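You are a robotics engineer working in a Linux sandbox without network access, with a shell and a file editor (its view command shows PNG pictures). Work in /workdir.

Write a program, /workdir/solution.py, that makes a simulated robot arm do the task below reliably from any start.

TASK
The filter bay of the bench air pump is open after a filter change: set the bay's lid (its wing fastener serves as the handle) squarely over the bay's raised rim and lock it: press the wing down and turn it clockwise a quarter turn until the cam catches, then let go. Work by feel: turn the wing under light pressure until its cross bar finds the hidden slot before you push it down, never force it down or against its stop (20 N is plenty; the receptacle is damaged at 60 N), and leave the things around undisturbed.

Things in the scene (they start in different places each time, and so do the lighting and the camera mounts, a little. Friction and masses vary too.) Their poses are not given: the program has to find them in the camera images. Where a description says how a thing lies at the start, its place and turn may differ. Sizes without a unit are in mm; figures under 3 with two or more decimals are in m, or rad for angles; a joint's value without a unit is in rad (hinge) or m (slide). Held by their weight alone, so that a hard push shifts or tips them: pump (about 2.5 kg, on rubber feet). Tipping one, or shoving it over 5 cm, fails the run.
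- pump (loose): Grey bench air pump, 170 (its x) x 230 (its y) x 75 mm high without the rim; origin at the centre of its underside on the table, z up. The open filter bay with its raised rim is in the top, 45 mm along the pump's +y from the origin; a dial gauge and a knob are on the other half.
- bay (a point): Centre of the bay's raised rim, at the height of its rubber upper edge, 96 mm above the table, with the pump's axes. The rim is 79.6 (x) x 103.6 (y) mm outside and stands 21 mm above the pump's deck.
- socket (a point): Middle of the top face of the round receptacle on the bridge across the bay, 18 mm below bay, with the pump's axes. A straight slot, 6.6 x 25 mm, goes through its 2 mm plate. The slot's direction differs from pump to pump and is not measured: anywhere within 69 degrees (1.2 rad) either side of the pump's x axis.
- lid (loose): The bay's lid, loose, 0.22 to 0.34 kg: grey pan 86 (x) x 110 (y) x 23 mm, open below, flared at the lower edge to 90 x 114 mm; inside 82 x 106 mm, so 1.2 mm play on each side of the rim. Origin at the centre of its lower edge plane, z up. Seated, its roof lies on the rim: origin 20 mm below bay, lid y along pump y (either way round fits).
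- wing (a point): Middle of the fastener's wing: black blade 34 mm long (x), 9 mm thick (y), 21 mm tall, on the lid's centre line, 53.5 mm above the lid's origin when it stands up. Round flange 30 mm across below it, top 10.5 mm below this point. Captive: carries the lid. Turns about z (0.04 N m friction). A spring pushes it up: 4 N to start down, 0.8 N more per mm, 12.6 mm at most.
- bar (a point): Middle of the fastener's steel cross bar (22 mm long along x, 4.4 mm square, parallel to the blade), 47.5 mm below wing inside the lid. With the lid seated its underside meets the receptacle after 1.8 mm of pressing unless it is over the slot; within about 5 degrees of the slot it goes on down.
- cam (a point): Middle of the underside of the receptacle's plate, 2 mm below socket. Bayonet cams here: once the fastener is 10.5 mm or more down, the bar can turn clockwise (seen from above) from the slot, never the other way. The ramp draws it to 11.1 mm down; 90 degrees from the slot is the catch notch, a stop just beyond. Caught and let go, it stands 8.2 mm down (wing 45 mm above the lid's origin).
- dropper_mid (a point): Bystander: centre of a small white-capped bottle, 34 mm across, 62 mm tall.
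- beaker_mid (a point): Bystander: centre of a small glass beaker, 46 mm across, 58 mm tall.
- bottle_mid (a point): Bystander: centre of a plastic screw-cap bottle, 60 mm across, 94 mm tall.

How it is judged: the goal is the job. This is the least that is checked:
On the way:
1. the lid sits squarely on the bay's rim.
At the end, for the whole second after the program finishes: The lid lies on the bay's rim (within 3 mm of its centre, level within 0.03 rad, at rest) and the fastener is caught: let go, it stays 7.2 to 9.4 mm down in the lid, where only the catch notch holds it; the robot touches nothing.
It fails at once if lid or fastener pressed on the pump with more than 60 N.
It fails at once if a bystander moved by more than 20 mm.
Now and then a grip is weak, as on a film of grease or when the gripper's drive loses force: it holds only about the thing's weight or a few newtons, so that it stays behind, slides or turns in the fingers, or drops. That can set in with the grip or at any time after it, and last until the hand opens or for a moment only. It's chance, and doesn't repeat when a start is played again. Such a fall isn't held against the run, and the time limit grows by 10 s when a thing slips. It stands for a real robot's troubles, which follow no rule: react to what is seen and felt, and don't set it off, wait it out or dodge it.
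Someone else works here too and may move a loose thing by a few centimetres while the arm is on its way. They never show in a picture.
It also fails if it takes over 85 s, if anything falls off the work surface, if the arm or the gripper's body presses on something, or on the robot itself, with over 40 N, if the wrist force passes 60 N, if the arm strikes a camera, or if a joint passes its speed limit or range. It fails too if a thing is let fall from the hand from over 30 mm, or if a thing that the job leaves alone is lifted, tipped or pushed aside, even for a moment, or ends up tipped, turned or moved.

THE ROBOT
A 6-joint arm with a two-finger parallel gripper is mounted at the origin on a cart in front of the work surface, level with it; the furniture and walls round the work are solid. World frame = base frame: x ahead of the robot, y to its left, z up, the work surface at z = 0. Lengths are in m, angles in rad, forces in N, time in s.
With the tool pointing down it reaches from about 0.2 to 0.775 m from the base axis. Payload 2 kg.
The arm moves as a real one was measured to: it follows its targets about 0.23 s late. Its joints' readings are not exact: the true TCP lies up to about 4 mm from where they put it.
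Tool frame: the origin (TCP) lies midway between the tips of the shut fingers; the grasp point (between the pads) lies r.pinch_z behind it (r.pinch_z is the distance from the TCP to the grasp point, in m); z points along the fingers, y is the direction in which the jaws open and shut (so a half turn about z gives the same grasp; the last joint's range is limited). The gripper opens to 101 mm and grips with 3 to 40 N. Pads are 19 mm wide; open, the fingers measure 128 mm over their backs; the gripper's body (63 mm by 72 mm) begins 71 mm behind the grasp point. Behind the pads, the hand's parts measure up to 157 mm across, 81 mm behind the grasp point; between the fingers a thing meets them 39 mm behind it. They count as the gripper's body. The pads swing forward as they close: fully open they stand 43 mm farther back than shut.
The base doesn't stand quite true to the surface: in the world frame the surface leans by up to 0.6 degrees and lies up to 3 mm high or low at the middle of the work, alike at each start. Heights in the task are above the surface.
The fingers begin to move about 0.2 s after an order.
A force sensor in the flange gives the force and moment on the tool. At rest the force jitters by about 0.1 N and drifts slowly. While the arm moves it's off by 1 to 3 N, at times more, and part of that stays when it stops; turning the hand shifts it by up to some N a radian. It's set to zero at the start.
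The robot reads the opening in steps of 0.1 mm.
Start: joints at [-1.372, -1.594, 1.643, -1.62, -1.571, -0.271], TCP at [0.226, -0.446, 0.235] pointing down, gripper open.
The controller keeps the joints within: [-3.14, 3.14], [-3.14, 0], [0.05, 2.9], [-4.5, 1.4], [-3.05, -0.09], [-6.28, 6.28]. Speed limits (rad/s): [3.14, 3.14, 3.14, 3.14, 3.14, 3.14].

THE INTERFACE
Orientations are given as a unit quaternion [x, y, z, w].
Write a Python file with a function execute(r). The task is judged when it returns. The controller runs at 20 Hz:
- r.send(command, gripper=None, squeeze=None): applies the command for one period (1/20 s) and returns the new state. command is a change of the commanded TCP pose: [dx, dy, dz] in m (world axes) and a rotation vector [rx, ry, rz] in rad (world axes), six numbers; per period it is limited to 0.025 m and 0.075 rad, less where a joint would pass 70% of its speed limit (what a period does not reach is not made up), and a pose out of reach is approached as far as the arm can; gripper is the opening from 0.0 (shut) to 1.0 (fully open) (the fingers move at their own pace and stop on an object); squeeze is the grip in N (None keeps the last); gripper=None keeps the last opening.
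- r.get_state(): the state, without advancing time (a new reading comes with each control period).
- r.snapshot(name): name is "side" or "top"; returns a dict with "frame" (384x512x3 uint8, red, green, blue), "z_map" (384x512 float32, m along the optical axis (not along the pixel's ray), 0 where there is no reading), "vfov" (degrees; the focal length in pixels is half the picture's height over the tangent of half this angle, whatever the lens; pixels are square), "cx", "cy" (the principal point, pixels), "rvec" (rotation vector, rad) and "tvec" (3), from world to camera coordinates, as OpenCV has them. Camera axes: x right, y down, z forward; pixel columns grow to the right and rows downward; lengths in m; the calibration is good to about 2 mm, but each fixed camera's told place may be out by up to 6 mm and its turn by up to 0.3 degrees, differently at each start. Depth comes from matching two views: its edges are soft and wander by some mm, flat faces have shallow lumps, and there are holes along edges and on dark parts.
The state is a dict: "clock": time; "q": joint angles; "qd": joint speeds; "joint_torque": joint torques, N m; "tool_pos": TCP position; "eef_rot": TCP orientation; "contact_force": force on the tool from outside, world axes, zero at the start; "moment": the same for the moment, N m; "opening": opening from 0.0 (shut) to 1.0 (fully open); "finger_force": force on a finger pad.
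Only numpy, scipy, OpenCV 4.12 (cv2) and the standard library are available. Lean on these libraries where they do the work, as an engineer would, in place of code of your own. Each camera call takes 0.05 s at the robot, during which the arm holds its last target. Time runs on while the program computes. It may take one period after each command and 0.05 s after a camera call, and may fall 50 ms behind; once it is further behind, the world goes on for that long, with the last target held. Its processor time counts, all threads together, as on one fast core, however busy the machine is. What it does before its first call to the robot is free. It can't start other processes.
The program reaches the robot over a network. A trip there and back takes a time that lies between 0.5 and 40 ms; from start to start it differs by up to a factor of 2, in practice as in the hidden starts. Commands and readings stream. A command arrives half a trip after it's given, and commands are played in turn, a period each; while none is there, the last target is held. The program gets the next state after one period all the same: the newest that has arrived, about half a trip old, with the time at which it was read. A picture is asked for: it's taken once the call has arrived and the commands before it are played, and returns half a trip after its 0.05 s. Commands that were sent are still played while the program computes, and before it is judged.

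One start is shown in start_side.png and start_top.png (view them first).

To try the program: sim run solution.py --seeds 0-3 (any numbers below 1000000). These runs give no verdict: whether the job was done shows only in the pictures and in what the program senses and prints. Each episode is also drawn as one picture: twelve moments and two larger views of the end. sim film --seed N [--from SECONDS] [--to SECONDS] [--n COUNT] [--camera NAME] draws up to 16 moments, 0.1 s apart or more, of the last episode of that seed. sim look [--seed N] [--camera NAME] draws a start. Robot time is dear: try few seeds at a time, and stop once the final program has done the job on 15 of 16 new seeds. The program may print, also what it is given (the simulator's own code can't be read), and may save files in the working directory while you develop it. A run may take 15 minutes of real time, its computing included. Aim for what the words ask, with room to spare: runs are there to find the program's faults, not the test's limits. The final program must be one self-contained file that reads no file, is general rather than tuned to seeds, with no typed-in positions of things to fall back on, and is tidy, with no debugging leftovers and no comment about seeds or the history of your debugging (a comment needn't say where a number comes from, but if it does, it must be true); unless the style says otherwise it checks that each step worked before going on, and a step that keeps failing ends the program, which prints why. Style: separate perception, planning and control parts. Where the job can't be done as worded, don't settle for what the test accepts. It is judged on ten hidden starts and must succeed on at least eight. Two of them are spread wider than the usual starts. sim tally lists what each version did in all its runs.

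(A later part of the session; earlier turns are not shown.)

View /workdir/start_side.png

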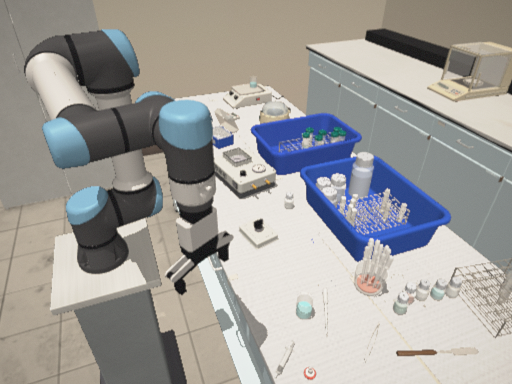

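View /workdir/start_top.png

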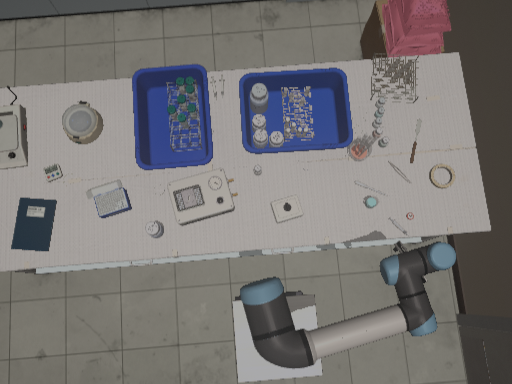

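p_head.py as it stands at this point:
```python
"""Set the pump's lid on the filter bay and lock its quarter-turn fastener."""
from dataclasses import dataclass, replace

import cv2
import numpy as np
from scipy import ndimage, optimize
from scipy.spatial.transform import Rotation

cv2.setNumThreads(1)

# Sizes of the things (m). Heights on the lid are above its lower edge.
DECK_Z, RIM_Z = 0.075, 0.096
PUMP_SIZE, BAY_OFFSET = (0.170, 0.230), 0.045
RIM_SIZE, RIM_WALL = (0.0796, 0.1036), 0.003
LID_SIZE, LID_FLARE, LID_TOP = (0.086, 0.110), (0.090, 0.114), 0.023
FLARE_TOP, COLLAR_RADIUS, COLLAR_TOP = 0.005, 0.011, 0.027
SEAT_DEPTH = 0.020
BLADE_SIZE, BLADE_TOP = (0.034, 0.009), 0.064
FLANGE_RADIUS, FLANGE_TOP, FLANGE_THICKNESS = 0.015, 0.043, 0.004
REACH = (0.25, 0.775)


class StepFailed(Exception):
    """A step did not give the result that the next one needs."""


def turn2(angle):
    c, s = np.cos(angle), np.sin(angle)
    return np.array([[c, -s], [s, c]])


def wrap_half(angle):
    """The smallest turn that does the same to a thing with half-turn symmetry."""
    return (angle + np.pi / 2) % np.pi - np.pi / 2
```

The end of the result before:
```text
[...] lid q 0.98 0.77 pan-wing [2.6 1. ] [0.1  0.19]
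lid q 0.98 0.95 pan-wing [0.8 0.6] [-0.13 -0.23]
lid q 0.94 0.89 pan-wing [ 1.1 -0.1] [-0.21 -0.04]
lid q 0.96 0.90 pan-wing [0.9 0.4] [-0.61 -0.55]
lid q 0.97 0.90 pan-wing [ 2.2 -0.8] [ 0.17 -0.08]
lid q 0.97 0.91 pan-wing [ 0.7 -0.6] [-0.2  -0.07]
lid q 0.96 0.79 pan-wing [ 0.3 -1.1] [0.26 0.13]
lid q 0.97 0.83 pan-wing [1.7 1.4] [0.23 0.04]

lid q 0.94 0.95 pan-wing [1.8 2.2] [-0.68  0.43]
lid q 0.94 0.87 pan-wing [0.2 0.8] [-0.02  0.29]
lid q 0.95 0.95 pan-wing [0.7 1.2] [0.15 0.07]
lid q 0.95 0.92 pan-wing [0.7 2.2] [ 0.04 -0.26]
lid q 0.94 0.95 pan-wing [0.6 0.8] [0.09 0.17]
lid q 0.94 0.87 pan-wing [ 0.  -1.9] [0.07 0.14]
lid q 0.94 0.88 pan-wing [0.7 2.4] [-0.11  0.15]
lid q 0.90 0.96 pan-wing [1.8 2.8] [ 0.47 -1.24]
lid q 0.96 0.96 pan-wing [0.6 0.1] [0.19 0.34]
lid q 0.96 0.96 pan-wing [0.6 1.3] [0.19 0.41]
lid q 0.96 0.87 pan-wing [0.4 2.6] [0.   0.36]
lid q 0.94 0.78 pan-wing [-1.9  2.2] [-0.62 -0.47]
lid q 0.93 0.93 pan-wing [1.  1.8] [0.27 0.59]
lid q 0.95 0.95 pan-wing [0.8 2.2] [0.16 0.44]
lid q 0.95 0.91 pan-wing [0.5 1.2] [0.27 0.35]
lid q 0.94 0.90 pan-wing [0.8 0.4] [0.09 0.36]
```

```bash
cd /workdir; sed -i 's/0.005, 0.011, 0.027/0.005, 0.010, 0.027/; s/0.015, 0.043, 0.004/0.015, 0.043, 0.002/' p_head.py
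cat > e1.py <<'E'
DEBUG=True
import pickle
DT=.05
class Arm:
    def __init__(s,r):
        s.r=r; s.state=r.get_state(); s.pos=np.array(s.state['tool_pos']); 
        x=Rotation.from_quat(s.state['eef_rot']).apply([1,0,0]); s.yaw=np.arctan2(x[1],x[0]); s.log=[]; s.tag=''
    def step(s,dp=(0,0,0),dyaw=0,**k):
        s.state=s.r.send([*dp,0,0,dyaw],**k); s.pos=s.pos+dp; s.yaw+=dyaw
        st=s.state; x=Rotation.from_quat(st['eef_rot']).apply([1,0,0]); s.ayaw=s.yaw+(np.arctan2(x[1],x[0])-s.yaw+np.pi)%(2*np.pi)-np.pi
        s.log.append((s.tag,st['clock'],*s.pos,s.yaw,*st['tool_pos'],s.ayaw,*st['contact_force'],*st['moment'],st['opening'],st['finger_force']))
        if np.linalg.norm(s.F)>35: raise StepFailed('force')
    F=property(lambda s:np.array(s.state['contact_force']))
    def wait(s,t,**k):
        F=[]
        for _ in range(round(t/DT)): s.step(**k); F.append(s.F)
        return np.mean(F[-3:],0)
    def move(s,p,yaw=None,v=.3,**k):
        d=np.array(p)-s.pos; a=0 if yaw is None else yaw-s.yaw; L=np.linalg.norm(d)
        n=int(np.ceil(max(1.57*L/v,2.2*np.sqrt(L/1.5),1.57*abs(a)/1.45,.1)/DT))
        for w in np.diff((1-np.cos(np.linspace(0,np.pi,n+1)))/2): s.step(d*w,a*w,**k)
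    def look(s,n='top'): return View([s.r.snapshot(n) for _ in range(2)]).level()
def execute(r):
    a=Arm(r)
    try: run(a)
    except StepFailed as e: print('FAIL',e)
    finally: pickle.dump(a.log,open('data/log_%d.pkl'%int(a.id*1e4),'wb'))
def run(a):
    v=a.look(); b=find_bay(v); l=find_lid(v,b); print(b,l); a.id=l.xy[0]
    yaw=a.yaw+wrap_half(l.blade-a.yaw)
    a.tag='go'; a.move([*l.xy,.13],yaw,gripper=.5,squeeze=10); a.move([*l.xy,.051],v=.1); a.wait(.3)
    a.tag='pinch1'; a.wait(1.,gripper=0); a.tag='open'; a.wait(.6,gripper=.55)
    a.tag='rot';a.move(a.pos,yaw+np.pi/2); a.wait(.3)
    a.tag='pinch2'; a.wait(1.,gripper=0); a.tag='open'; a.wait(.6,gripper=.5); here=a.state['tool_pos'][:2].copy()
    a.tag='go'; a.move([*l.xy,.13]); a.move([*(l.xy/np.linalg.norm(l.xy)*.3),.15],yaw); a.wait(.2)
    v=a.look(); b=find_bay(v); l2=find_lid(v,b); print(b,l2); off=here-l2.xy; print('off',off*1e3,'blade err',np.degrees(wrap_half(l2.blade-yaw)))
    a.move([*l.xy,.13],gripper=.2); a.move([*l.xy,.053],v=.1); f0=a.wait(.4,gripper=.13)
    a.tag='touch'
    while a.F[2]-f0[2]<2.5 and a.pos[2]>.03: a.step((0,0,-.0003))
    zf=a.state['tool_pos'][2]; print('flange',zf); a.wait(.4); a.move([*l.xy,zf+.0005]); a.wait(.3)
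    a.tag='grip'; a.wait(.8,gripper=0,squeeze=40)
    a.tag='lift'; a.move([*l.xy,zf+.115],v=.2); a.wait(.4)
    yaw+=wrap_half(b.yaw-l2.yaw); t=b.xy+off
    a.tag='carry'; a.move([*t,zf+.115],yaw); a.move([*t,zf+.104],v=.05); f0=a.wait(.5)
    a.tag='seat'
    while a.F[2]-f0[2]<11 and a.pos[2]>zf+.066: a.step((0,0,-.0003 if a.F[2]-f0[2]<5 else -.0001))
    a.wait(.6); print('seat z',a.state['tool_pos'][2]-zf,a.F-f0)
    if a.state['tool_pos'][2]-zf>.079: return
    zs=a.pos[2]; a.move(a.pos+[0,0,.003]); a.wait(.4); c=a.pos.copy(); f1=a.wait(.2)
    for ax in range(2):
        e=np.r_[turn2(b.yaw)[:,ax],0]; w=[]
        for sg in (1,-1):
            a.tag='lat%d%d'%(ax,sg)
            while sg*(a.F-f1)@e>-6 and abs((a.pos-c)@e)<.005: a.step(sg*e*.00015)
            w.append((a.state['tool_pos']-c)@e); a.wait(.3)
        print('walls',np.array(w)*1e3); c=c+e*np.mean(w); a.move(c); a.wait(.3)
    a.move([*c[:2],zs]); a.wait(.4)
    a.tag='search'; y0=a.yaw
    for _ in range(200):
        a.step((0,0,np.clip((a.F[2]-f0[2]-11)*2e-5,-.0003,.0003)),-np.radians(20)*DT)
        if a.state['tool_pos'][2]<zs-.001 or abs(a.state['moment'][2])>.8: break
    a.wait(.5)
E
cat p_head.py p_perc.py e1.py > x1.py; sim run x1.py --seeds 0-1
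cat > show.py <<'E'
import pickle,sys,numpy as np
L=pickle.load(open(sys.argv[1],'rb')); tags=sys.argv[2].split(','); k=int(sys.argv[3]) if len(sys.argv)>3 else 1
for i,l in enumerate(L):
    if any(l[0].startswith(t) for t in tags) and i%k==0: print('%-7s%5.2f c %.1f %.1f %.2f %.1f|e %.2f %.2f z %.2f %.1f|F %.1f %.1f %.1f|M %.2f %.2f %.3f|%.1f %.0f'%(l[0],l[1],*np.array(l[2:5])*1e3,np.degrees(l[5]),(l[6]-l[2])*1e3,(l[7]-l[3])*1e3,l[8]*1e3,np.degrees(l[9]),*l[10:16],l[16]*101,l[17]))
E
ls data/log*
```

```text
seed 0: ran (32.44 s, 0.32 s of it while the program computed)
  peaks (forces smoothed over 0.04 s; joint_speed as a share of its limit): {'wrist_N': 10.33, 'joint_speed': 0.43}
  printed:
    bay q 0.8492765177349613
    lid q 0.93 0.88 pan-wing [1.5 0.7] [ 0.06 -0.16]
    Bay(xy=array([ 0.54069385, -0.15948047]), yaw=np.float64(-0.14839288615220442)) Lid(xy=array([0.59125519, 0.3062851 ]), z=0.0, yaw=np.float64(1.7731321983702424), blade=np.float64(1.8861502562454247))
    bay q 0.8432570079111608
    lid q 0.93 0.87 pan-wing [2.3 2.2] [0.43 0.84]
    Bay(xy=array([ 0.54085848, -0.15972112]), yaw=np.float64(-0.14840697663025906)) Lid(xy=array([0.59009274, 0.30075988]), z=0.0, yaw=np.float64(1.7341176063291492), blade=np.float64(1.5754181885606935))
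    off [1.16179115 5.52251472] blade err -17.80363603770849
    flange 0.041962582951284744
    seat z 0.09021596294922513 [-5.26350723  3.11928629 11.79051318]
seed 1: ran (16.01 s, 0.3 s of it while the program computed)
  peaks (forces smoothed over 0.04 s; joint_speed as a share of its limit): {'wrist_N': 55.45, 'joint_speed': 0.43}
  printed:
    bay q 0.8466331808243978
    lid q 0.96 0.91 pan-wing [ 1.  -0.2] [-0.12  0.13]
    Bay(xy=array([0.48808109, 0.19348454]), yaw=np.float64(0.32938008134507707)) Lid(xy=array([ 0.50592598, -0.19494291]), z=0.0, yaw=np.float64(2.9825722044779117), blade=np.float64(2.607244113275482))
    bay q 0.8281773749439841
    lid q 0.94 0.88 pan-wing [ 1.6 -0.2] [ 0.38 -0.19]
    Bay(xy=array([0.48807992, 0.19353686]), yaw=np.float64(0.32908621135296584)) Lid(xy=array([ 0.51454079, -0.17493263]), z=0.0, yaw=np.float64(3.041110714311492), blade=np.float64(2.589546186680446))
    off [ -8.62169755 -20.00499378] blade err -1.0140165000278665
    FAIL force
seed 0 drawn, picture: /workdir/pics/film_18_0.png
seed 1 drawn, picture: /workdir/pics/film_18_1.png
2 run
data/log_5059.pkl
data/log_5912.pkl
```

```bash
cd /workdir; python3 show.py data/log_5912.pkl pinch,open,touch,grip,lift,seat 2;python3 show.py data/log_5059.pkl pinch,open,touch,grip 2 | tail -60
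```

View /workdir/pics/film_18_0.png

View /workdir/pics/film_18_1.png

```text
pinch1  6.34 c 591.3 306.3 51.00 -71.9|e -0.02 -0.01 z 51.52 -71.9|F 0.8 -0.1 0.0|M 0.01 -0.04 0.007|50.5 0
pinch1  6.44 c 591.3 306.3 51.00 -71.9|e -0.01 -0.01 z 51.22 -71.9|F 0.7 0.1 -0.0|M 0.01 -0.03 -0.012|50.5 0
pinch1  6.54 c 591.3 306.3 51.00 -71.9|e -0.00 -0.00 z 51.10 -71.9|F 0.8 0.0 0.1|M 0.01 -0.04 0.001|47.5 0
pinch1  6.64 c 591.3 306.3 51.00 -71.9|e -0.00 -0.00 z 51.03 -71.9|F 1.0 -0.2 0.2|M 0.01 -0.04 -0.009|34.9 0
pinch1  6.74 c 591.3 306.3 51.00 -71.9|e -0.00 -0.00 z 51.02 -71.9|F 0.7 0.1 0.1|M 0.00 -0.03 0.002|22.1 0
pinch1  6.84 c 591.3 306.3 51.00 -71.9|e 0.06 0.06 z 51.14 -71.9|F 0.2 0.3 3.6|M 0.05 0.14 0.048|9.9 6
pinch1  6.94 c 591.3 306.3 51.00 -71.9|e 0.14 0.08 z 51.33 -71.9|F -0.2 0.1 3.6|M -0.02 0.25 0.027|8.5 11
pinch1  7.04 c 591.3 306.3 51.00 -71.9|e 0.14 0.07 z 51.34 -71.9|F -0.1 0.2 3.8|M -0.02 0.25 0.029|8.5 11
pinch1  7.14 c 591.3 306.3 51.00 -71.9|e 0.14 0.07 z 51.34 -71.9|F -0.0 -0.1 3.8|M -0.02 0.24 0.039|8.5 11
pinch1  7.24 c 591.3 306.3 51.00 -71.9|e 0.14 0.07 z 51.34 -71.9|F 0.0 0.1 3.6|M -0.02 0.25 0.027|8.5 11
open    7.34 c 591.3 306.3 51.00 -71.9|e 0.14 0.08 z 51.34 -71.9|F -0.1 -0.1 3.6|M -0.02 0.24 0.039|8.5 11
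open    7.44 c 591.3 306.3 51.00 -71.9|e 0.14 0.07 z 51.34 -71.9|F -0.3 -0.0 3.6|M -0.01 0.24 0.039|8.5 11
open    7.54 c 591.3 306.3 51.00 -71.9|e 0.07 0.05 z 51.21 -71.9|F 0.8 0.7 0.1|M 0.00 -0.00 0.004|11.5 0
open    7.64 c 591.3 306.3 51.00 -71.9|e -0.00 -0.00 z 51.02 -71.9|F 0.9 0.3 0.2|M 0.02 -0.04 0.006|24.0 0
open    7.74 c 591.3 306.3 51.00 -71.9|e -0.00 -0.00 z 51.00 -71.9|F 0.8 0.2 0.3|M 0.00 -0.03 0.005|36.8 0
open    7.84 c 591.3 306.3 51.00 -71.9|e -0.00 -0.00 z 50.99 -71.9|F 0.9 0.1 0.3|M 0.00 -0.01 -0.000|49.6 0
pinch2 10.04 c 591.3 306.3 51.00 18.1|e -0.00 -0.00 z 51.00 17.8|F -6.2 -3.3 0.4|M -0.10 0.20 0.064|55.6 0
pinch2 10.14 c 591.3 306.3 51.00 18.1|e -0.00 -0.00 z 51.00 18.0|F -6.1 -3.1 0.4|M -0.10 0.19 0.063|55.6 0
pinch2 10.24 c 591.3 306.3 51.00 18.1|e 0.00 -0.00 z 51.00 18.0|F -5.8 -3.3 0.4|M -0.10 0.17 0.060|46.3 0
pinch2 10.34 c 591.3 306.3 51.00 18.1|e 0.01 0.14 z 51.08 18.1|F -6.4 -3.0 3.0|M -0.38 0.21 0.069|33.6 5
pinch2 10.44 c 591.3 306.3 51.00 18.1|e 0.08 0.04 z 51.22 18.1|F -6.7 -3.3 3.1|M -0.18 0.46 0.053|33.5 11
pinch2 10.54 c 591.3 306.3 51.00 18.1|e 0.09 0.03 z 51.23 18.1|F -6.5 -3.4 2.9|M -0.16 0.45 0.048|33.5 11
pinch2 10.64 c 591.3 306.3 51.00 18.1|e 0.08 0.04 z 51.23 18.1|F -6.9 -3.6 2.7|M -0.17 0.47 0.057|33.5 11
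pinch2 10.74 c 591.3 306.3 51.00 18.1|e 0.08 0.03 z 51.22 18.1|F -6.6 -3.7 2.9|M -0.16 0.47 0.041|33.5 11
pinch2 10.84 c 591.3 306.3 51.00 18.1|e 0.08 0.03 z 51.23 18.1|F -6.5 -3.5 2.9|M -0.17 0.44 0.053|33.5 11
pinch2 10.94 c 591.3 306.3 51.00 18.1|e 0.07 0.03 z 51.22 18.1|F -6.5 -3.6 2.9|M -0.16 0.46 0.051|33.5 11
open   11.04 c 591.3 306.3 51.00 18.1|e 0.08 0.04 z 51.22 18.1|F -6.8 -3.4 2.9|M -0.16 0.47 0.050|33.5 11
open   11.14 c 591.3 306.3 51.00 18.1|e 0.08 0.03 z 51.22 18.1|F -7.0 -3.7 3.1|M -0.17 0.46 0.049|33.5 11
open   11.24 c 591.3 306.3 51.00 18.1|e -0.00 0.00 z 51.03 18.1|F -5.9 -3.2 0.2|M -0.11 0.21 0.069|42.7 0
open   11.34 c 591.3 306.3 51.00 18.1|e 0.00 -0.00 z 51.01 18.1|F -5.9 -3.1 0.1|M -0.10 0.20 0.060|50.5 0
open   11.44 c 591.3 306.3 51.00 18.1|e -0.00 -0.00 z 51.00 18.1|F -6.0 -3.4 0.2|M -0.10 0.18 0.059|50.5 0
open   11.54 c 591.3 306.3 51.00 18.1|e -0.00 -0.00 z 51.00 18.1|F -6.0 -3.3 0.2|M -0.10 0.20 0.053|50.5 0
touch  18.23 c 591.3 306.3 52.40 -71.9|e -0.00 -0.00 z 53.13 -71.9|F 0.8 -0.4 0.4|M 0.01 -0.04 0.000|13.2 0
touch  18.32 c 591.3 306.3 51.80 -71.9|e 0.00 -0.00 z 52.89 -71.9|F 1.0 -0.2 0.5|M -0.01 -0.04 -0.005|13.2 0
touch  18.43 c 591.3 306.3 51.20 -71.9|e 0.01 -0.00 z 52.48 -71.9|F 0.7 -0.1 0.7|M -0.00 -0.04 0.004|13.2 0
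touch  18.52 c 591.3 306.3 50.60 -71.9|e -0.01 0.00 z 51.97 -71.9|F 0.8 -0.3 0.7|M 0.00 -0.05 -0.006|13.2 0
touch  18.62 c 591.3 306.3 50.00 -71.9|e 0.00 -0.00 z 51.41 -71.9|F 0.6 0.1 -0.2|M 0.00 -0.04 -0.013|13.2 0
touch  18.73 c 591.3 306.3 49.40 -71.9|e -0.00 -0.00 z 50.82 -71.9|F 0.6 0.1 0.3|M 0.01 -0.03 -0.001|13.2 0
touch  18.82 c 591.3 306.3 48.80 -71.9|e -0.01 -0.00 z 50.23 -71.9|F 0.7 0.2 0.2|M 0.01 -0.03 -0.003|13.2 0
touch  18.93 c 591.3 306.3 48.20 -71.9|e -0.01 -0.00 z 49.63 -71.9|F 0.9 -0.3 0.3|M -0.01 -0.03 0.005|13.2 0
touch  19.02 c 591.3 306.3 47.60 -71.9|e 0.00 -0.00 z 49.03 -71.9|F 0.8 -0.5 0.0|M -0.00 -0.03 0.006|13.2 0
touch  19.12 c 591.3 306.3 47.00 -71.9|e -0.01 -0.00 z 48.42 -71.9|F 0.8 -0.6 0.5|M 0.00 -0.05 0.000|13.2 0
touch  19.23 c 591.3 306.3 46.40 -71.9|e -0.00 -0.00 z 47.84 -71.9|F 0.8 -0.0 0.7|M 0.00 -0.04 -0.001|13.2 0
touch  19.32 c 591.3 306.3 45.80 -71.9|e -0.00 -0.00 z 47.23 -71.9|F 0.7 0.0 -0.1|M 0.01 -0.03 0.010|13.2 0
touch  19.43 c 591.3 306.3 45.20 -71.9|e -0.00 -0.00 z 46.64 -71.9|F 0.7 0.1 0.0|M 0.01 -0.03 -0.007|13.2 0
touch  19.52 c 591.3 306.3 44.60 -71.9|e -0.01 -0.00 z 46.03 -71.9|F 1.0 -0.4 0.2|M 0.00 -0.03 -0.020|13.2 0
touch  19.62 c 591.3 306.3 44.00 -71.9|e -0.01 -0.01 z 45.42 -71.9|F 1.0 0.4 0.2|M 0.01 -0.04 0.007|13.2 0
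touch  19.73 c 591.3 306.3 43.40 -71.9|e -0.00 -0.00 z 44.83 -71.9|F 0.6 0.1 0.5|M 0.01 -0.04 -0.006|13.2 0
touch  19.82 c 591.3 306.3 42.80 -71.9|e -0.01 0.00 z 44.23 -71.9|F 0.5 -0.0 0.3|M 0.01 -0.04 0.004|13.2 0
touch  19.93 c 591.3 306.3 42.20 -71.9|e -0.00 -0.00 z 43.63 -71.9|F 0.8 -0.1 0.5|M 0.01 -0.03 -0.006|13.2 0
touch  20.02 c 591.3 306.3 41.60 -71.9|e -0.01 -0.00 z 43.03 -71.9|F 0.6 0.1 0.5|M 0.02 -0.03 0.002|13.2 0
touch  20.12 c 591.3 306.3 41.00 -71.9|e -0.01 -0.00 z 42.43 -71.9|F 0.6 0.0 0.5|M 0.01 -0.04 0.012|13.2 0
touch  20.23 c 591.3 306.3 40.40 -71.9|e 0.08 0.02 z 41.96 -71.9|F -0.6 -0.2 3.9|M -0.10 0.31 -0.008|13.2 2
touch  20.32 c 591.3 306.3 40.40 -71.9|e 0.10 0.03 z 41.54 -71.9|F -0.4 -0.3 4.1|M -0.14 0.37 -0.008|13.2 2
touch  20.43 c 591.3 306.3 40.40 -71.9|e 0.11 0.04 z 41.14 -71.9|F -0.6 -0.8 4.1|M -0.16 0.40 0.002|13.2 2
touch  20.52 c 591.3 306.3 40.40 -71.9|e 0.12 0.04 z 40.94 -71.9|F -0.5 -0.7 4.7|M -0.15 0.40 -0.010|13.2 2
touch  20.62 c 591.3 306.3 40.40 -71.9|e 0.12 0.04 z 40.86 -71.9|F -0.6 -0.4 4.5|M -0.16 0.43 -0.012|13.2 2
touch  20.73 c 591.3 306.3 42.46 -71.9|e 0.12 0.04 z 40.83 -71.9|F -0.8 -0.4 4.5|M -0.17 0.40 -0.015|13.2 2
touch  20.82 c 591.3 306.3 42.46 -71.9|e 0.09 0.03 z 41.33 -71.9|F -0.8 -0.9 4.3|M -0.15 0.39 -0.011|13.2 2
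touch  20.93 c 591.3 306.3 42.46 -71.9|e 0.10 0.03 z 42.02 -71.9|F -0.5 -0.5 1.4|M -0.11 0.27 0.003|13.2 1
touch  21.02 c 591.3 306.3 42.46 -71.9|e 0.02 0.00 z 42.18 -71.9|F 0.6 0.2 -0.0|M 0.00 -0.03 -0.017|13.2 0
grip   21.12 c 591.3 306.3 42.46 -71.9|e 0.01 -0.00 z 42.32 -71.9|F 0.6 -0.1 -0.0|M 0.01 -0.03 -0.001|13.2 0
grip   21.23 c 591.3 306.3 42.46 -71.9|e -0.00 -0.00 z 42.40 -71.9|F 1.1 -0.3 -0.2|M -0.00 -0.02 0.004|13.2 0
grip   21.32 c 591.3 306.3 42.46 -71.9|e 0.11 0.03 z 42.62 -71.9|F -0.3 -0.5 3.5|M -0.11 0.31 0.026|7.4 36
grip   21.43 c 591.3 306.3 42.46 -71.9|e 0.12 0.03 z 42.75 -71.9|F -0.4 -0.1 3.5|M -0.13 0.29 0.020|7.4 36
grip   21.52 c 591.3 306.3 42.46 -71.9|e 0.11 0.03 z 42.76 -71.9|F -0.4 -0.0 3.3|M -0.10 0.27 0.026|7.4 36
grip   21.62 c 591.3 306.3 42.46 -71.9|e 0.11 0.03 z 42.76 -71.9|F -0.6 -0.3 3.3|M -0.11 0.25 0.030|7.4 36
grip   21.73 c 591.3 306.3 42.46 -71.9|e 0.12 0.03 z 42.76 -71.9|F -0.3 -0.3 3.5|M -0.10 0.25 0.033|7.4 36
grip   21.82 c 591.3 306.3 42.46 -71.9|e 0.11 0.04 z 42.76 -71.9|F -0.3 -0.3 3.3|M -0.11 0.25 0.029|7.4 36
lift   21.93 c 591.3 306.3 45.92 -71.9|e 0.11 0.03 z 42.78 -71.9|F -0.3 -0.0 2.8|M -0.08 0.17 0.024|7.4 36
lift   22.02 c 591.3 306.3 55.86 -71.9|e -0.14 -0.04 z 43.22 -71.9|F 0.6 0.3 -3.2|M 0.02 -0.04 0.006|7.4 35
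lift   22.12 c 591.3 306.3 71.09 -71.9|e -0.37 -0.12 z 46.77 -71.9|F 0.7 -0.6 -3.7|M 0.01 -0.05 -0.003|7.4 35
lift   22.23 c 591.3 306.3 89.77 -71.9|e -0.31 -0.10 z 55.14 -71.9|F 0.8 -0.1 -3.8|M 0.02 -0.03 0.016|7.4 35
lift   22.32 c 591.3 306.3 109.65 -71.9|e -0.13 -0.05 z 68.05 -71.9|F 1.2 0.7 -3.9|M 0.02 -0.04 0.003|7.4 35
lift   22.43 c 591.3 306.3 128.34 -71.9|e 0.10 0.03 z 84.39 -71.9|F 0.8 0.5 -3.3|M 0.02 -0.04 0.009|7.4 35
lift   22.52 c 591.3 306.3 143.57 -71.9|e 0.31 0.08 z 102.41 -71.9|F 0.6 0.5 -3.1|M 0.01 -0.05 0.008|7.4 35
lift   22.62 c 591.3 306.3 153.51 -71.9|e 0.42 0.12 z 120.01 -71.9|F -0.8 -1.1 -2.8|M 0.01 -0.04 -0.005|7.4 35
lift   22.73 c 591.3 306.3 156.96 -71.9|e 0.41 0.12 z 135.10 -71.9|F -0.1 -0.5 -1.7|M 0.02 -0.04 0.000|7.4 35
lift   22.82 c 591.3 306.3 156.96 -71.9|e 0.31 0.09 z 145.87 -71.9|F 1.1 1.2 -3.0|M 0.02 -0.03 -0.007|7.4 35
lift   22.93 c 591.3 306.3 156.96 -71.9|e 0.13 0.04 z 151.79 -71.9|F 0.4 0.5 -2.1|M 0.00 -0.03 -0.006|7.4 35
lift   23.02 c 591.3 306.3 156.96 -71.9|e -0.03 -0.00 z 154.53 -71.9|F 0.2 -0.0 -3.0|M 0.01 -0.05 -0.003|7.4 35
lift   23.12 c 591.3 306.3 156.96 -71.9|e -0.10 -0.03 z 155.73 -71.9|F 0.5 -0.3 -2.6|M 0.01 -0.04 0.001|7.4 35
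seat   26.52 c 542.0 -154.2 145.36 0.2|e -0.16 0.09 z 145.74 0.2|F -5.3 -1.7 -2.7|M -0.07 0.15 0.047|7.4 35
seat   26.62 c 542.0 -154.2 144.76 0.2|e -0.16 0.09 z 145.54 0.2|F -5.1 -2.2 -2.6|M -0.06 0.17 0.034|7.4 35
seat   26.73 c 542.0 -154.2 144.16 0.2|e -0.16 0.09 z 145.15 0.2|F -5.2 -2.0 -2.6|M -0.06 0.17 0.060|7.4 35
seat   26.82 c 542.0 -154.2 143.56 0.2|e -0.17 0.09 z 144.64 0.2|F -5.5 -2.2 -2.8|M -0.07 0.15 0.048|7.4 35
seat   26.93 c 542.0 -154.2 142.96 0.2|e -0.17 0.09 z 144.08 0.2|F -5.5 -1.7 -2.8|M -0.06 0.16 0.036|7.4 35
seat   27.02 c 542.0 -154.2 142.36 0.2|e -0.17 0.09 z 143.50 0.2|F -5.2 -2.2 -2.7|M -0.04 0.16 0.036|7.4 35
seat   27.12 c 542.0 -154.2 141.76 0.2|e -0.17 0.09 z 142.91 0.2|F -5.0 -1.9 -3.0|M -0.05 0.15 0.052|7.4 35
seat   27.23 c 542.0 -154.2 141.16 0.2|e -0.16 0.09 z 142.32 0.2|F -5.2 -1.6 -2.7|M -0.06 0.16 0.048|7.4 35
seat   27.32 c 542.0 -154.2 140.56 0.2|e -0.17 0.09 z 141.72 0.2|F -4.5 -1.4 -2.6|M -0.06 0.15 0.049|7.4 35
seat   27.43 c 542.0 -154.2 139.96 0.2|e -0.17 0.09 z 141.12 0.2|F -4.9 -1.6 -2.7|M -0.05 0.16 0.035|7.4 35
seat   27.52 c 542.0 -154.2 139.36 0.2|e -0.17 0.09 z 140.52 0.2|F -4.8 -1.5 -2.6|M -0.05 0.16 0.053|7.4 35
seat   27.62 c 542.0 -154.2 138.76 0.2|e -0.17 0.09 z 139.92 0.2|F -5.0 -1.8 -2.3|M -0.06 0.15 0.053|7.4 35
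seat   27.73 c 542.0 -154.2 138.16 0.2|e -0.17 0.09 z 139.31 0.2|F -5.3 -1.6 -2.8|M -0.04 0.18 0.051|7.4 35
seat   27.82 c 542.0 -154.2 137.56 0.2|e -0.17 0.09 z 138.72 0.2|F -5.9 -1.5 -1.4|M 0.02 0.34 0.047|7.4 35
seat   27.93 c 542.0 -154.2 136.96 0.2|e -0.20 0.10 z 138.34 0.2|F -8.8 -0.3 3.9|M 0.47 1.20 0.040|7.4 36
seat   28.02 c 542.0 -154.2 136.76 0.2|e -0.19 0.11 z 137.90 0.2|F -8.7 0.1 4.2|M 0.47 1.27 0.024|7.4 36
seat   28.12 c 542.0 -154.2 136.56 0.2|e -0.20 0.12 z 137.45 0.2|F -8.7 0.5 4.4|M 0.52 1.31 0.031|7.4 36
seat   28.23 c 542.0 -154.2 136.36 0.2|e -0.20 0.12 z 137.12 0.2|F -9.2 0.2 4.8|M 0.54 1.35 0.038|7.4 36
seat   28.32 c 542.0 -154.2 136.16 0.2|e -0.20 0.12 z 136.86 0.2|F -9.1 0.1 5.0|M 0.55 1.37 0.022|7.4 36
seat   28.43 c 542.0 -154.2 135.96 0.2|e -0.19 0.13 z 136.65 0.2|F -9.4 0.2 5.3|M 0.56 1.41 0.029|7.4 36
seat   28.52 c 542.0 -154.2 135.76 0.2|e -0.19 0.13 z 136.45 0.2|F -9.3 0.2 5.2|M 0.58 1.43 0.026|7.4 36
seat   28.62 c 542.0 -154.2 135.56 0.2|e -0.20 0.13 z 136.25 0.2|F -9.2 0.6 5.1|M 0.59 1.45 0.020|7.4 36
seat   28.73 c 542.0 -154.2 135.36 0.2|e -0.19 0.13 z 136.06 0.2|F -9.4 0.6 5.7|M 0.61 1.46 0.009|7.4 36
seat   28.82 c 542.0 -154.2 135.16 0.2|e -0.19 0.13 z 135.86 0.2|F -9.8 0.5 5.6|M 0.64 1.50 0.027|7.4 36
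seat   28.93 c 542.0 -154.2 134.96 0.2|e -0.19 0.13 z 135.68 0.2|F -9.4 0.5 6.0|M 0.64 1.50 0.024|7.4 36
seat   29.02 c 542.0 -154.2 134.76 0.2|e -0.19 0.13 z 135.48 0.2|F -9.5 1.0 6.2|M 0.64 1.53 0.026|7.4 36
seat   29.12 c 542.0 -154.2 134.56 0.2|e -0.19 0.13 z 135.29 0.2|F -9.4 0.7 6.3|M 0.66 1.55 0.036|7.4 36
seat   29.23 c 542.0 -154.2 134.36 0.2|e -0.19 0.13 z 135.10 0.2|F -10.1 0.1 6.1|M 0.68 1.58 0.035|7.4 36
seat   29.32 c 542.0 -154.2 134.16 0.2|e -0.19 0.13 z 134.92 0.2|F -9.5 0.3 6.8|M 0.69 1.60 0.018|7.4 36
seat   29.43 c 542.0 -154.2 133.96 0.2|e -0.19 0.14 z 134.72 0.2|F -9.9 0.8 6.7|M 0.69 1.62 0.022|7.4 36
seat   29.52 c 542.0 -154.2 133.76 0.2|e -0.19 0.13 z 134.53 0.2|F -9.9 0.9 6.4|M 0.70 1.63 0.031|7.4 36
seat   29.62 c 542.0 -154.2 133.56 0.2|e -0.18 0.14 z 134.34 0.2|F -10.0 1.0 6.5|M 0.70 1.65 0.012|7.4 36
seat   29.73 c 542.0 -154.2 133.36 0.2|e -0.18 0.14 z 134.15 0.2|F -10.0 0.9 7.0|M 0.71 1.68 0.011|7.4 36
seat   29.82 c 542.0 -154.2 133.16 0.2|e -0.18 0.14 z 133.95 0.2|F -10.0 1.2 7.3|M 0.73 1.70 0.035|7.4 36
seat   29.93 c 542.0 -154.2 132.96 0.2|e -0.18 0.14 z 133.77 0.2|F -10.0 1.1 7.0|M 0.75 1.72 0.032|7.4 36
seat   30.02 c 542.0 -154.2 132.76 0.2|e -0.18 0.14 z 133.58 0.2|F -10.3 1.3 7.6|M 0.76 1.73 0.027|7.4 36
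seat   30.12 c 542.0 -154.2 132.56 0.2|e -0.18 0.13 z 133.39 0.2|F -10.3 1.3 7.8|M 0.78 1.74 0.029|7.4 36
seat   30.23 c 542.0 -154.2 132.36 0.2|e -0.18 0.13 z 133.19 0.2|F -10.1 1.1 7.8|M 0.79 1.76 0.028|7.4 36
seat   30.32 c 542.0 -154.2 132.16 0.2|e -0.17 0.13 z 133.01 0.2|F -10.4 1.0 7.7|M 0.80 1.77 0.025|7.4 36
seat   30.43 c 542.0 -154.2 131.96 0.2|e -0.17 0.14 z 132.81 0.2|F -10.2 1.2 7.9|M 0.80 1.79 0.010|7.4 36
seat   30.52 c 542.0 -154.2 131.76 0.2|e -0.17 0.14 z 132.63 0.2|F -10.3 1.0 8.3|M 0.81 1.81 0.019|7.4 37
seat   30.62 c 542.0 -154.2 131.76 0.2|e -0.16 0.14 z 132.44 0.2|F -10.6 0.9 8.3|M 0.82 1.82 0.020|7.4 37
seat   30.73 c 542.0 -154.2 131.76 0.2|e -0.16 0.14 z 132.30 0.2|F -10.3 1.1 8.5|M 0.84 1.85 0.008|7.4 37
seat   30.82 c 542.0 -154.2 131.76 0.2|e -0.16 0.14 z 132.24 0.2|F -10.3 1.1 8.7|M 0.84 1.86 0.017|7.4 37
seat   30.93 c 542.0 -154.2 131.76 0.2|e -0.16 0.14 z 132.20 0.2|F -10.5 1.2 8.9|M 0.84 1.85 0.004|7.4 37
seat   31.02 c 542.0 -154.2 131.76 0.2|e -0.16 0.14 z 132.18 0.2|F -10.3 1.1 8.5|M 0.85 1.85 0.014|7.4 37
seat   31.12 c 542.0 -154.2 131.76 0.2|e -0.17 0.14 z 132.18 0.2|F -10.4 1.1 8.9|M 0.84 1.86 0.019|7.4 37
pinch1  3.94 c 505.9 -194.9 51.00 -30.6|e -0.02 0.01 z 51.56 -30.6|F 1.1 1.8 -0.2|M 0.01 -0.00 0.037|50.5 0
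pinch1  4.04 c 505.9 -194.9 51.00 -30.6|e -0.01 0.01 z 51.23 -30.6|F 1.0 2.1 0.3|M 0.01 -0.01 0.025|50.5 0
pinch1  4.14 c 505.9 -194.9 51.00 -30.6|e -0.00 0.00 z 51.10 -30.6|F 1.2 2.1 0.1|M 0.00 -0.03 0.028|48.5 0
pinch1  4.24 c 505.9 -194.9 51.00 -30.6|e 0.00 -0.00 z 51.05 -30.6|F 1.2 2.1 0.1|M -0.00 -0.02 0.028|36.0 0
pinch1  4.34 c 505.9 -194.9 51.00 -30.6|e -0.00 0.00 z 51.01 -30.6|F 1.2 1.8 -0.1|M 0.01 -0.02 0.033|23.2 0
pinch1  4.44 c 505.9 -194.9 51.00 -30.6|e 0.01 -0.18 z 51.10 -30.6|F 0.5 0.8 1.2|M -0.29 0.17 0.033|10.6 0
pinch1  4.54 c 505.9 -194.9 51.00 -30.6|e 0.08 -0.12 z 51.22 -30.6|F -0.1 2.1 3.5|M 0.08 0.30 -0.003|8.2 11
pinch1  4.64 c 505.9 -194.9 51.00 -30.6|e 0.09 -0.12 z 51.23 -30.6|F 0.1 2.0 3.5|M 0.09 0.29 -0.005|8.2 11
pinch1  4.74 c 505.9 -194.9 51.00 -30.6|e 0.08 -0.12 z 51.22 -30.6|F 0.4 1.8 3.3|M 0.07 0.29 -0.001|8.2 11
pinch1  4.84 c 505.9 -194.9 51.00 -30.6|e 0.08 -0.12 z 51.22 -30.6|F 0.1 1.9 3.2|M 0.06 0.28 -0.003|8.2 11
open    4.94 c 505.9 -194.9 51.00 -30.6|e 0.08 -0.12 z 51.22 -30.6|F 0.6 2.2 3.4|M 0.07 0.30 0.003|8.2 11
open    5.04 c 505.9 -194.9 51.00 -30.6|e 0.08 -0.12 z 51.22 -30.6|F 0.0 2.1 3.6|M 0.07 0.29 0.008|8.2 11
open    5.14 c 505.9 -194.9 51.00 -30.6|e 0.05 -0.08 z 51.16 -30.6|F 1.3 1.5 0.1|M -0.01 -0.02 0.039|10.4 0
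open    5.24 c 505.9 -194.9 51.00 -30.6|e -0.01 -0.00 z 51.01 -30.6|F 0.7 1.9 0.2|M 0.01 -0.02 0.029|22.9 0
open    5.34 c 505.9 -194.9 51.00 -30.6|e -0.00 -0.00 z 51.00 -30.6|F 1.2 1.9 0.3|M 0.00 -0.01 0.043|35.6 0
open    5.44 c 505.9 -194.9 51.00 -30.6|e -0.00 0.00 z 50.99 -30.6|F 1.2 1.9 0.6|M 0.03 -0.01 0.026|48.3 0
pinch2  7.64 c 505.9 -194.9 51.00 59.4|e -0.01 -0.11 z 51.03 59.1|F -1.2 5.2 0.3|M -0.19 0.05 0.065|55.6 0
pinch2  7.74 c 505.9 -194.9 51.00 59.4|e -0.02 -0.12 z 51.03 59.3|F -0.8 5.3 0.7|M -0.20 0.04 0.067|55.6 0
pinch2  7.84 c 505.9 -194.9 51.00 59.4|e 0.07 -0.14 z 51.09 59.3|F -0.7 5.9 0.5|M -0.13 -0.08 0.078|47.4 0
pinch2  7.94 c 505.9 -194.9 51.00 59.4|e 0.06 -0.14 z 51.08 59.4|F -0.3 5.2 0.5|M -0.24 -0.10 0.073|34.6 0
pinch2  8.04 c 505.9 -194.9 51.00 59.4|e 0.05 -0.13 z 51.07 59.4|F -0.5 4.9 0.5|M -0.23 -0.10 0.070|22.0 0
pinch2  8.14 c 505.9 -194.9 51.00 59.4|e 0.02 -0.12 z 51.05 59.4|F -1.9 5.7 1.0|M -0.09 0.43 0.107|9.2 1
pinch2  8.24 c 505.9 -194.9 51.00 59.4|e -0.07 -0.00 z 50.97 59.4|F -1.3 6.0 0.4|M 0.01 0.17 0.082|0.1 0
pinch2  8.34 c 505.9 -194.9 51.00 59.4|e -0.08 -0.01 z 50.97 59.4|F -0.9 6.0 0.5|M 0.02 0.18 0.090|0.0 0
pinch2  8.44 c 505.9 -194.9 51.00 59.4|e -0.08 -0.01 z 50.97 59.4|F -1.4 6.2 0.5|M 0.02 0.20 0.093|0.0 0
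pinch2  8.54 c 505.9 -194.9 51.00 59.4|e -0.07 -0.01 z 50.97 59.4|F -1.3 6.2 0.3|M 0.02 0.19 0.091|0.0 0
open    8.64 c 505.9 -194.9 51.00 59.4|e -0.07 -0.00 z 50.97 59.4|F -1.3 6.0 0.5|M 0.03 0.18 0.091|0.0 0
open    8.74 c 505.9 -194.9 51.00 59.4|e -0.07 -0.01 z 50.97 59.4|F -1.2 6.0 0.5|M 0.02 0.18 0.099|0.0 0
open    8.84 c 505.9 -194.9 51.00 59.4|e -0.00 -0.00 z 51.00 59.4|F -0.7 6.1 0.6|M 0.04 0.00 0.083|8.2 0
open    8.94 c 505.9 -194.9 51.00 59.4|e -0.00 -0.00 z 51.00 59.4|F -0.9 5.9 0.8|M 0.04 -0.00 0.080|21.0 0
open    9.04 c 505.9 -194.9 51.00 59.4|e -0.00 -0.00 z 51.00 59.4|F -0.9 6.1 0.5|M 0.05 -0.00 0.084|33.6 0
open    9.14 c 505.9 -194.9 51.00 59.4|e -0.01 0.01 z 50.99 59.4|F -0.6 6.4 0.6|M 0.04 0.01 0.077|46.4 0
```

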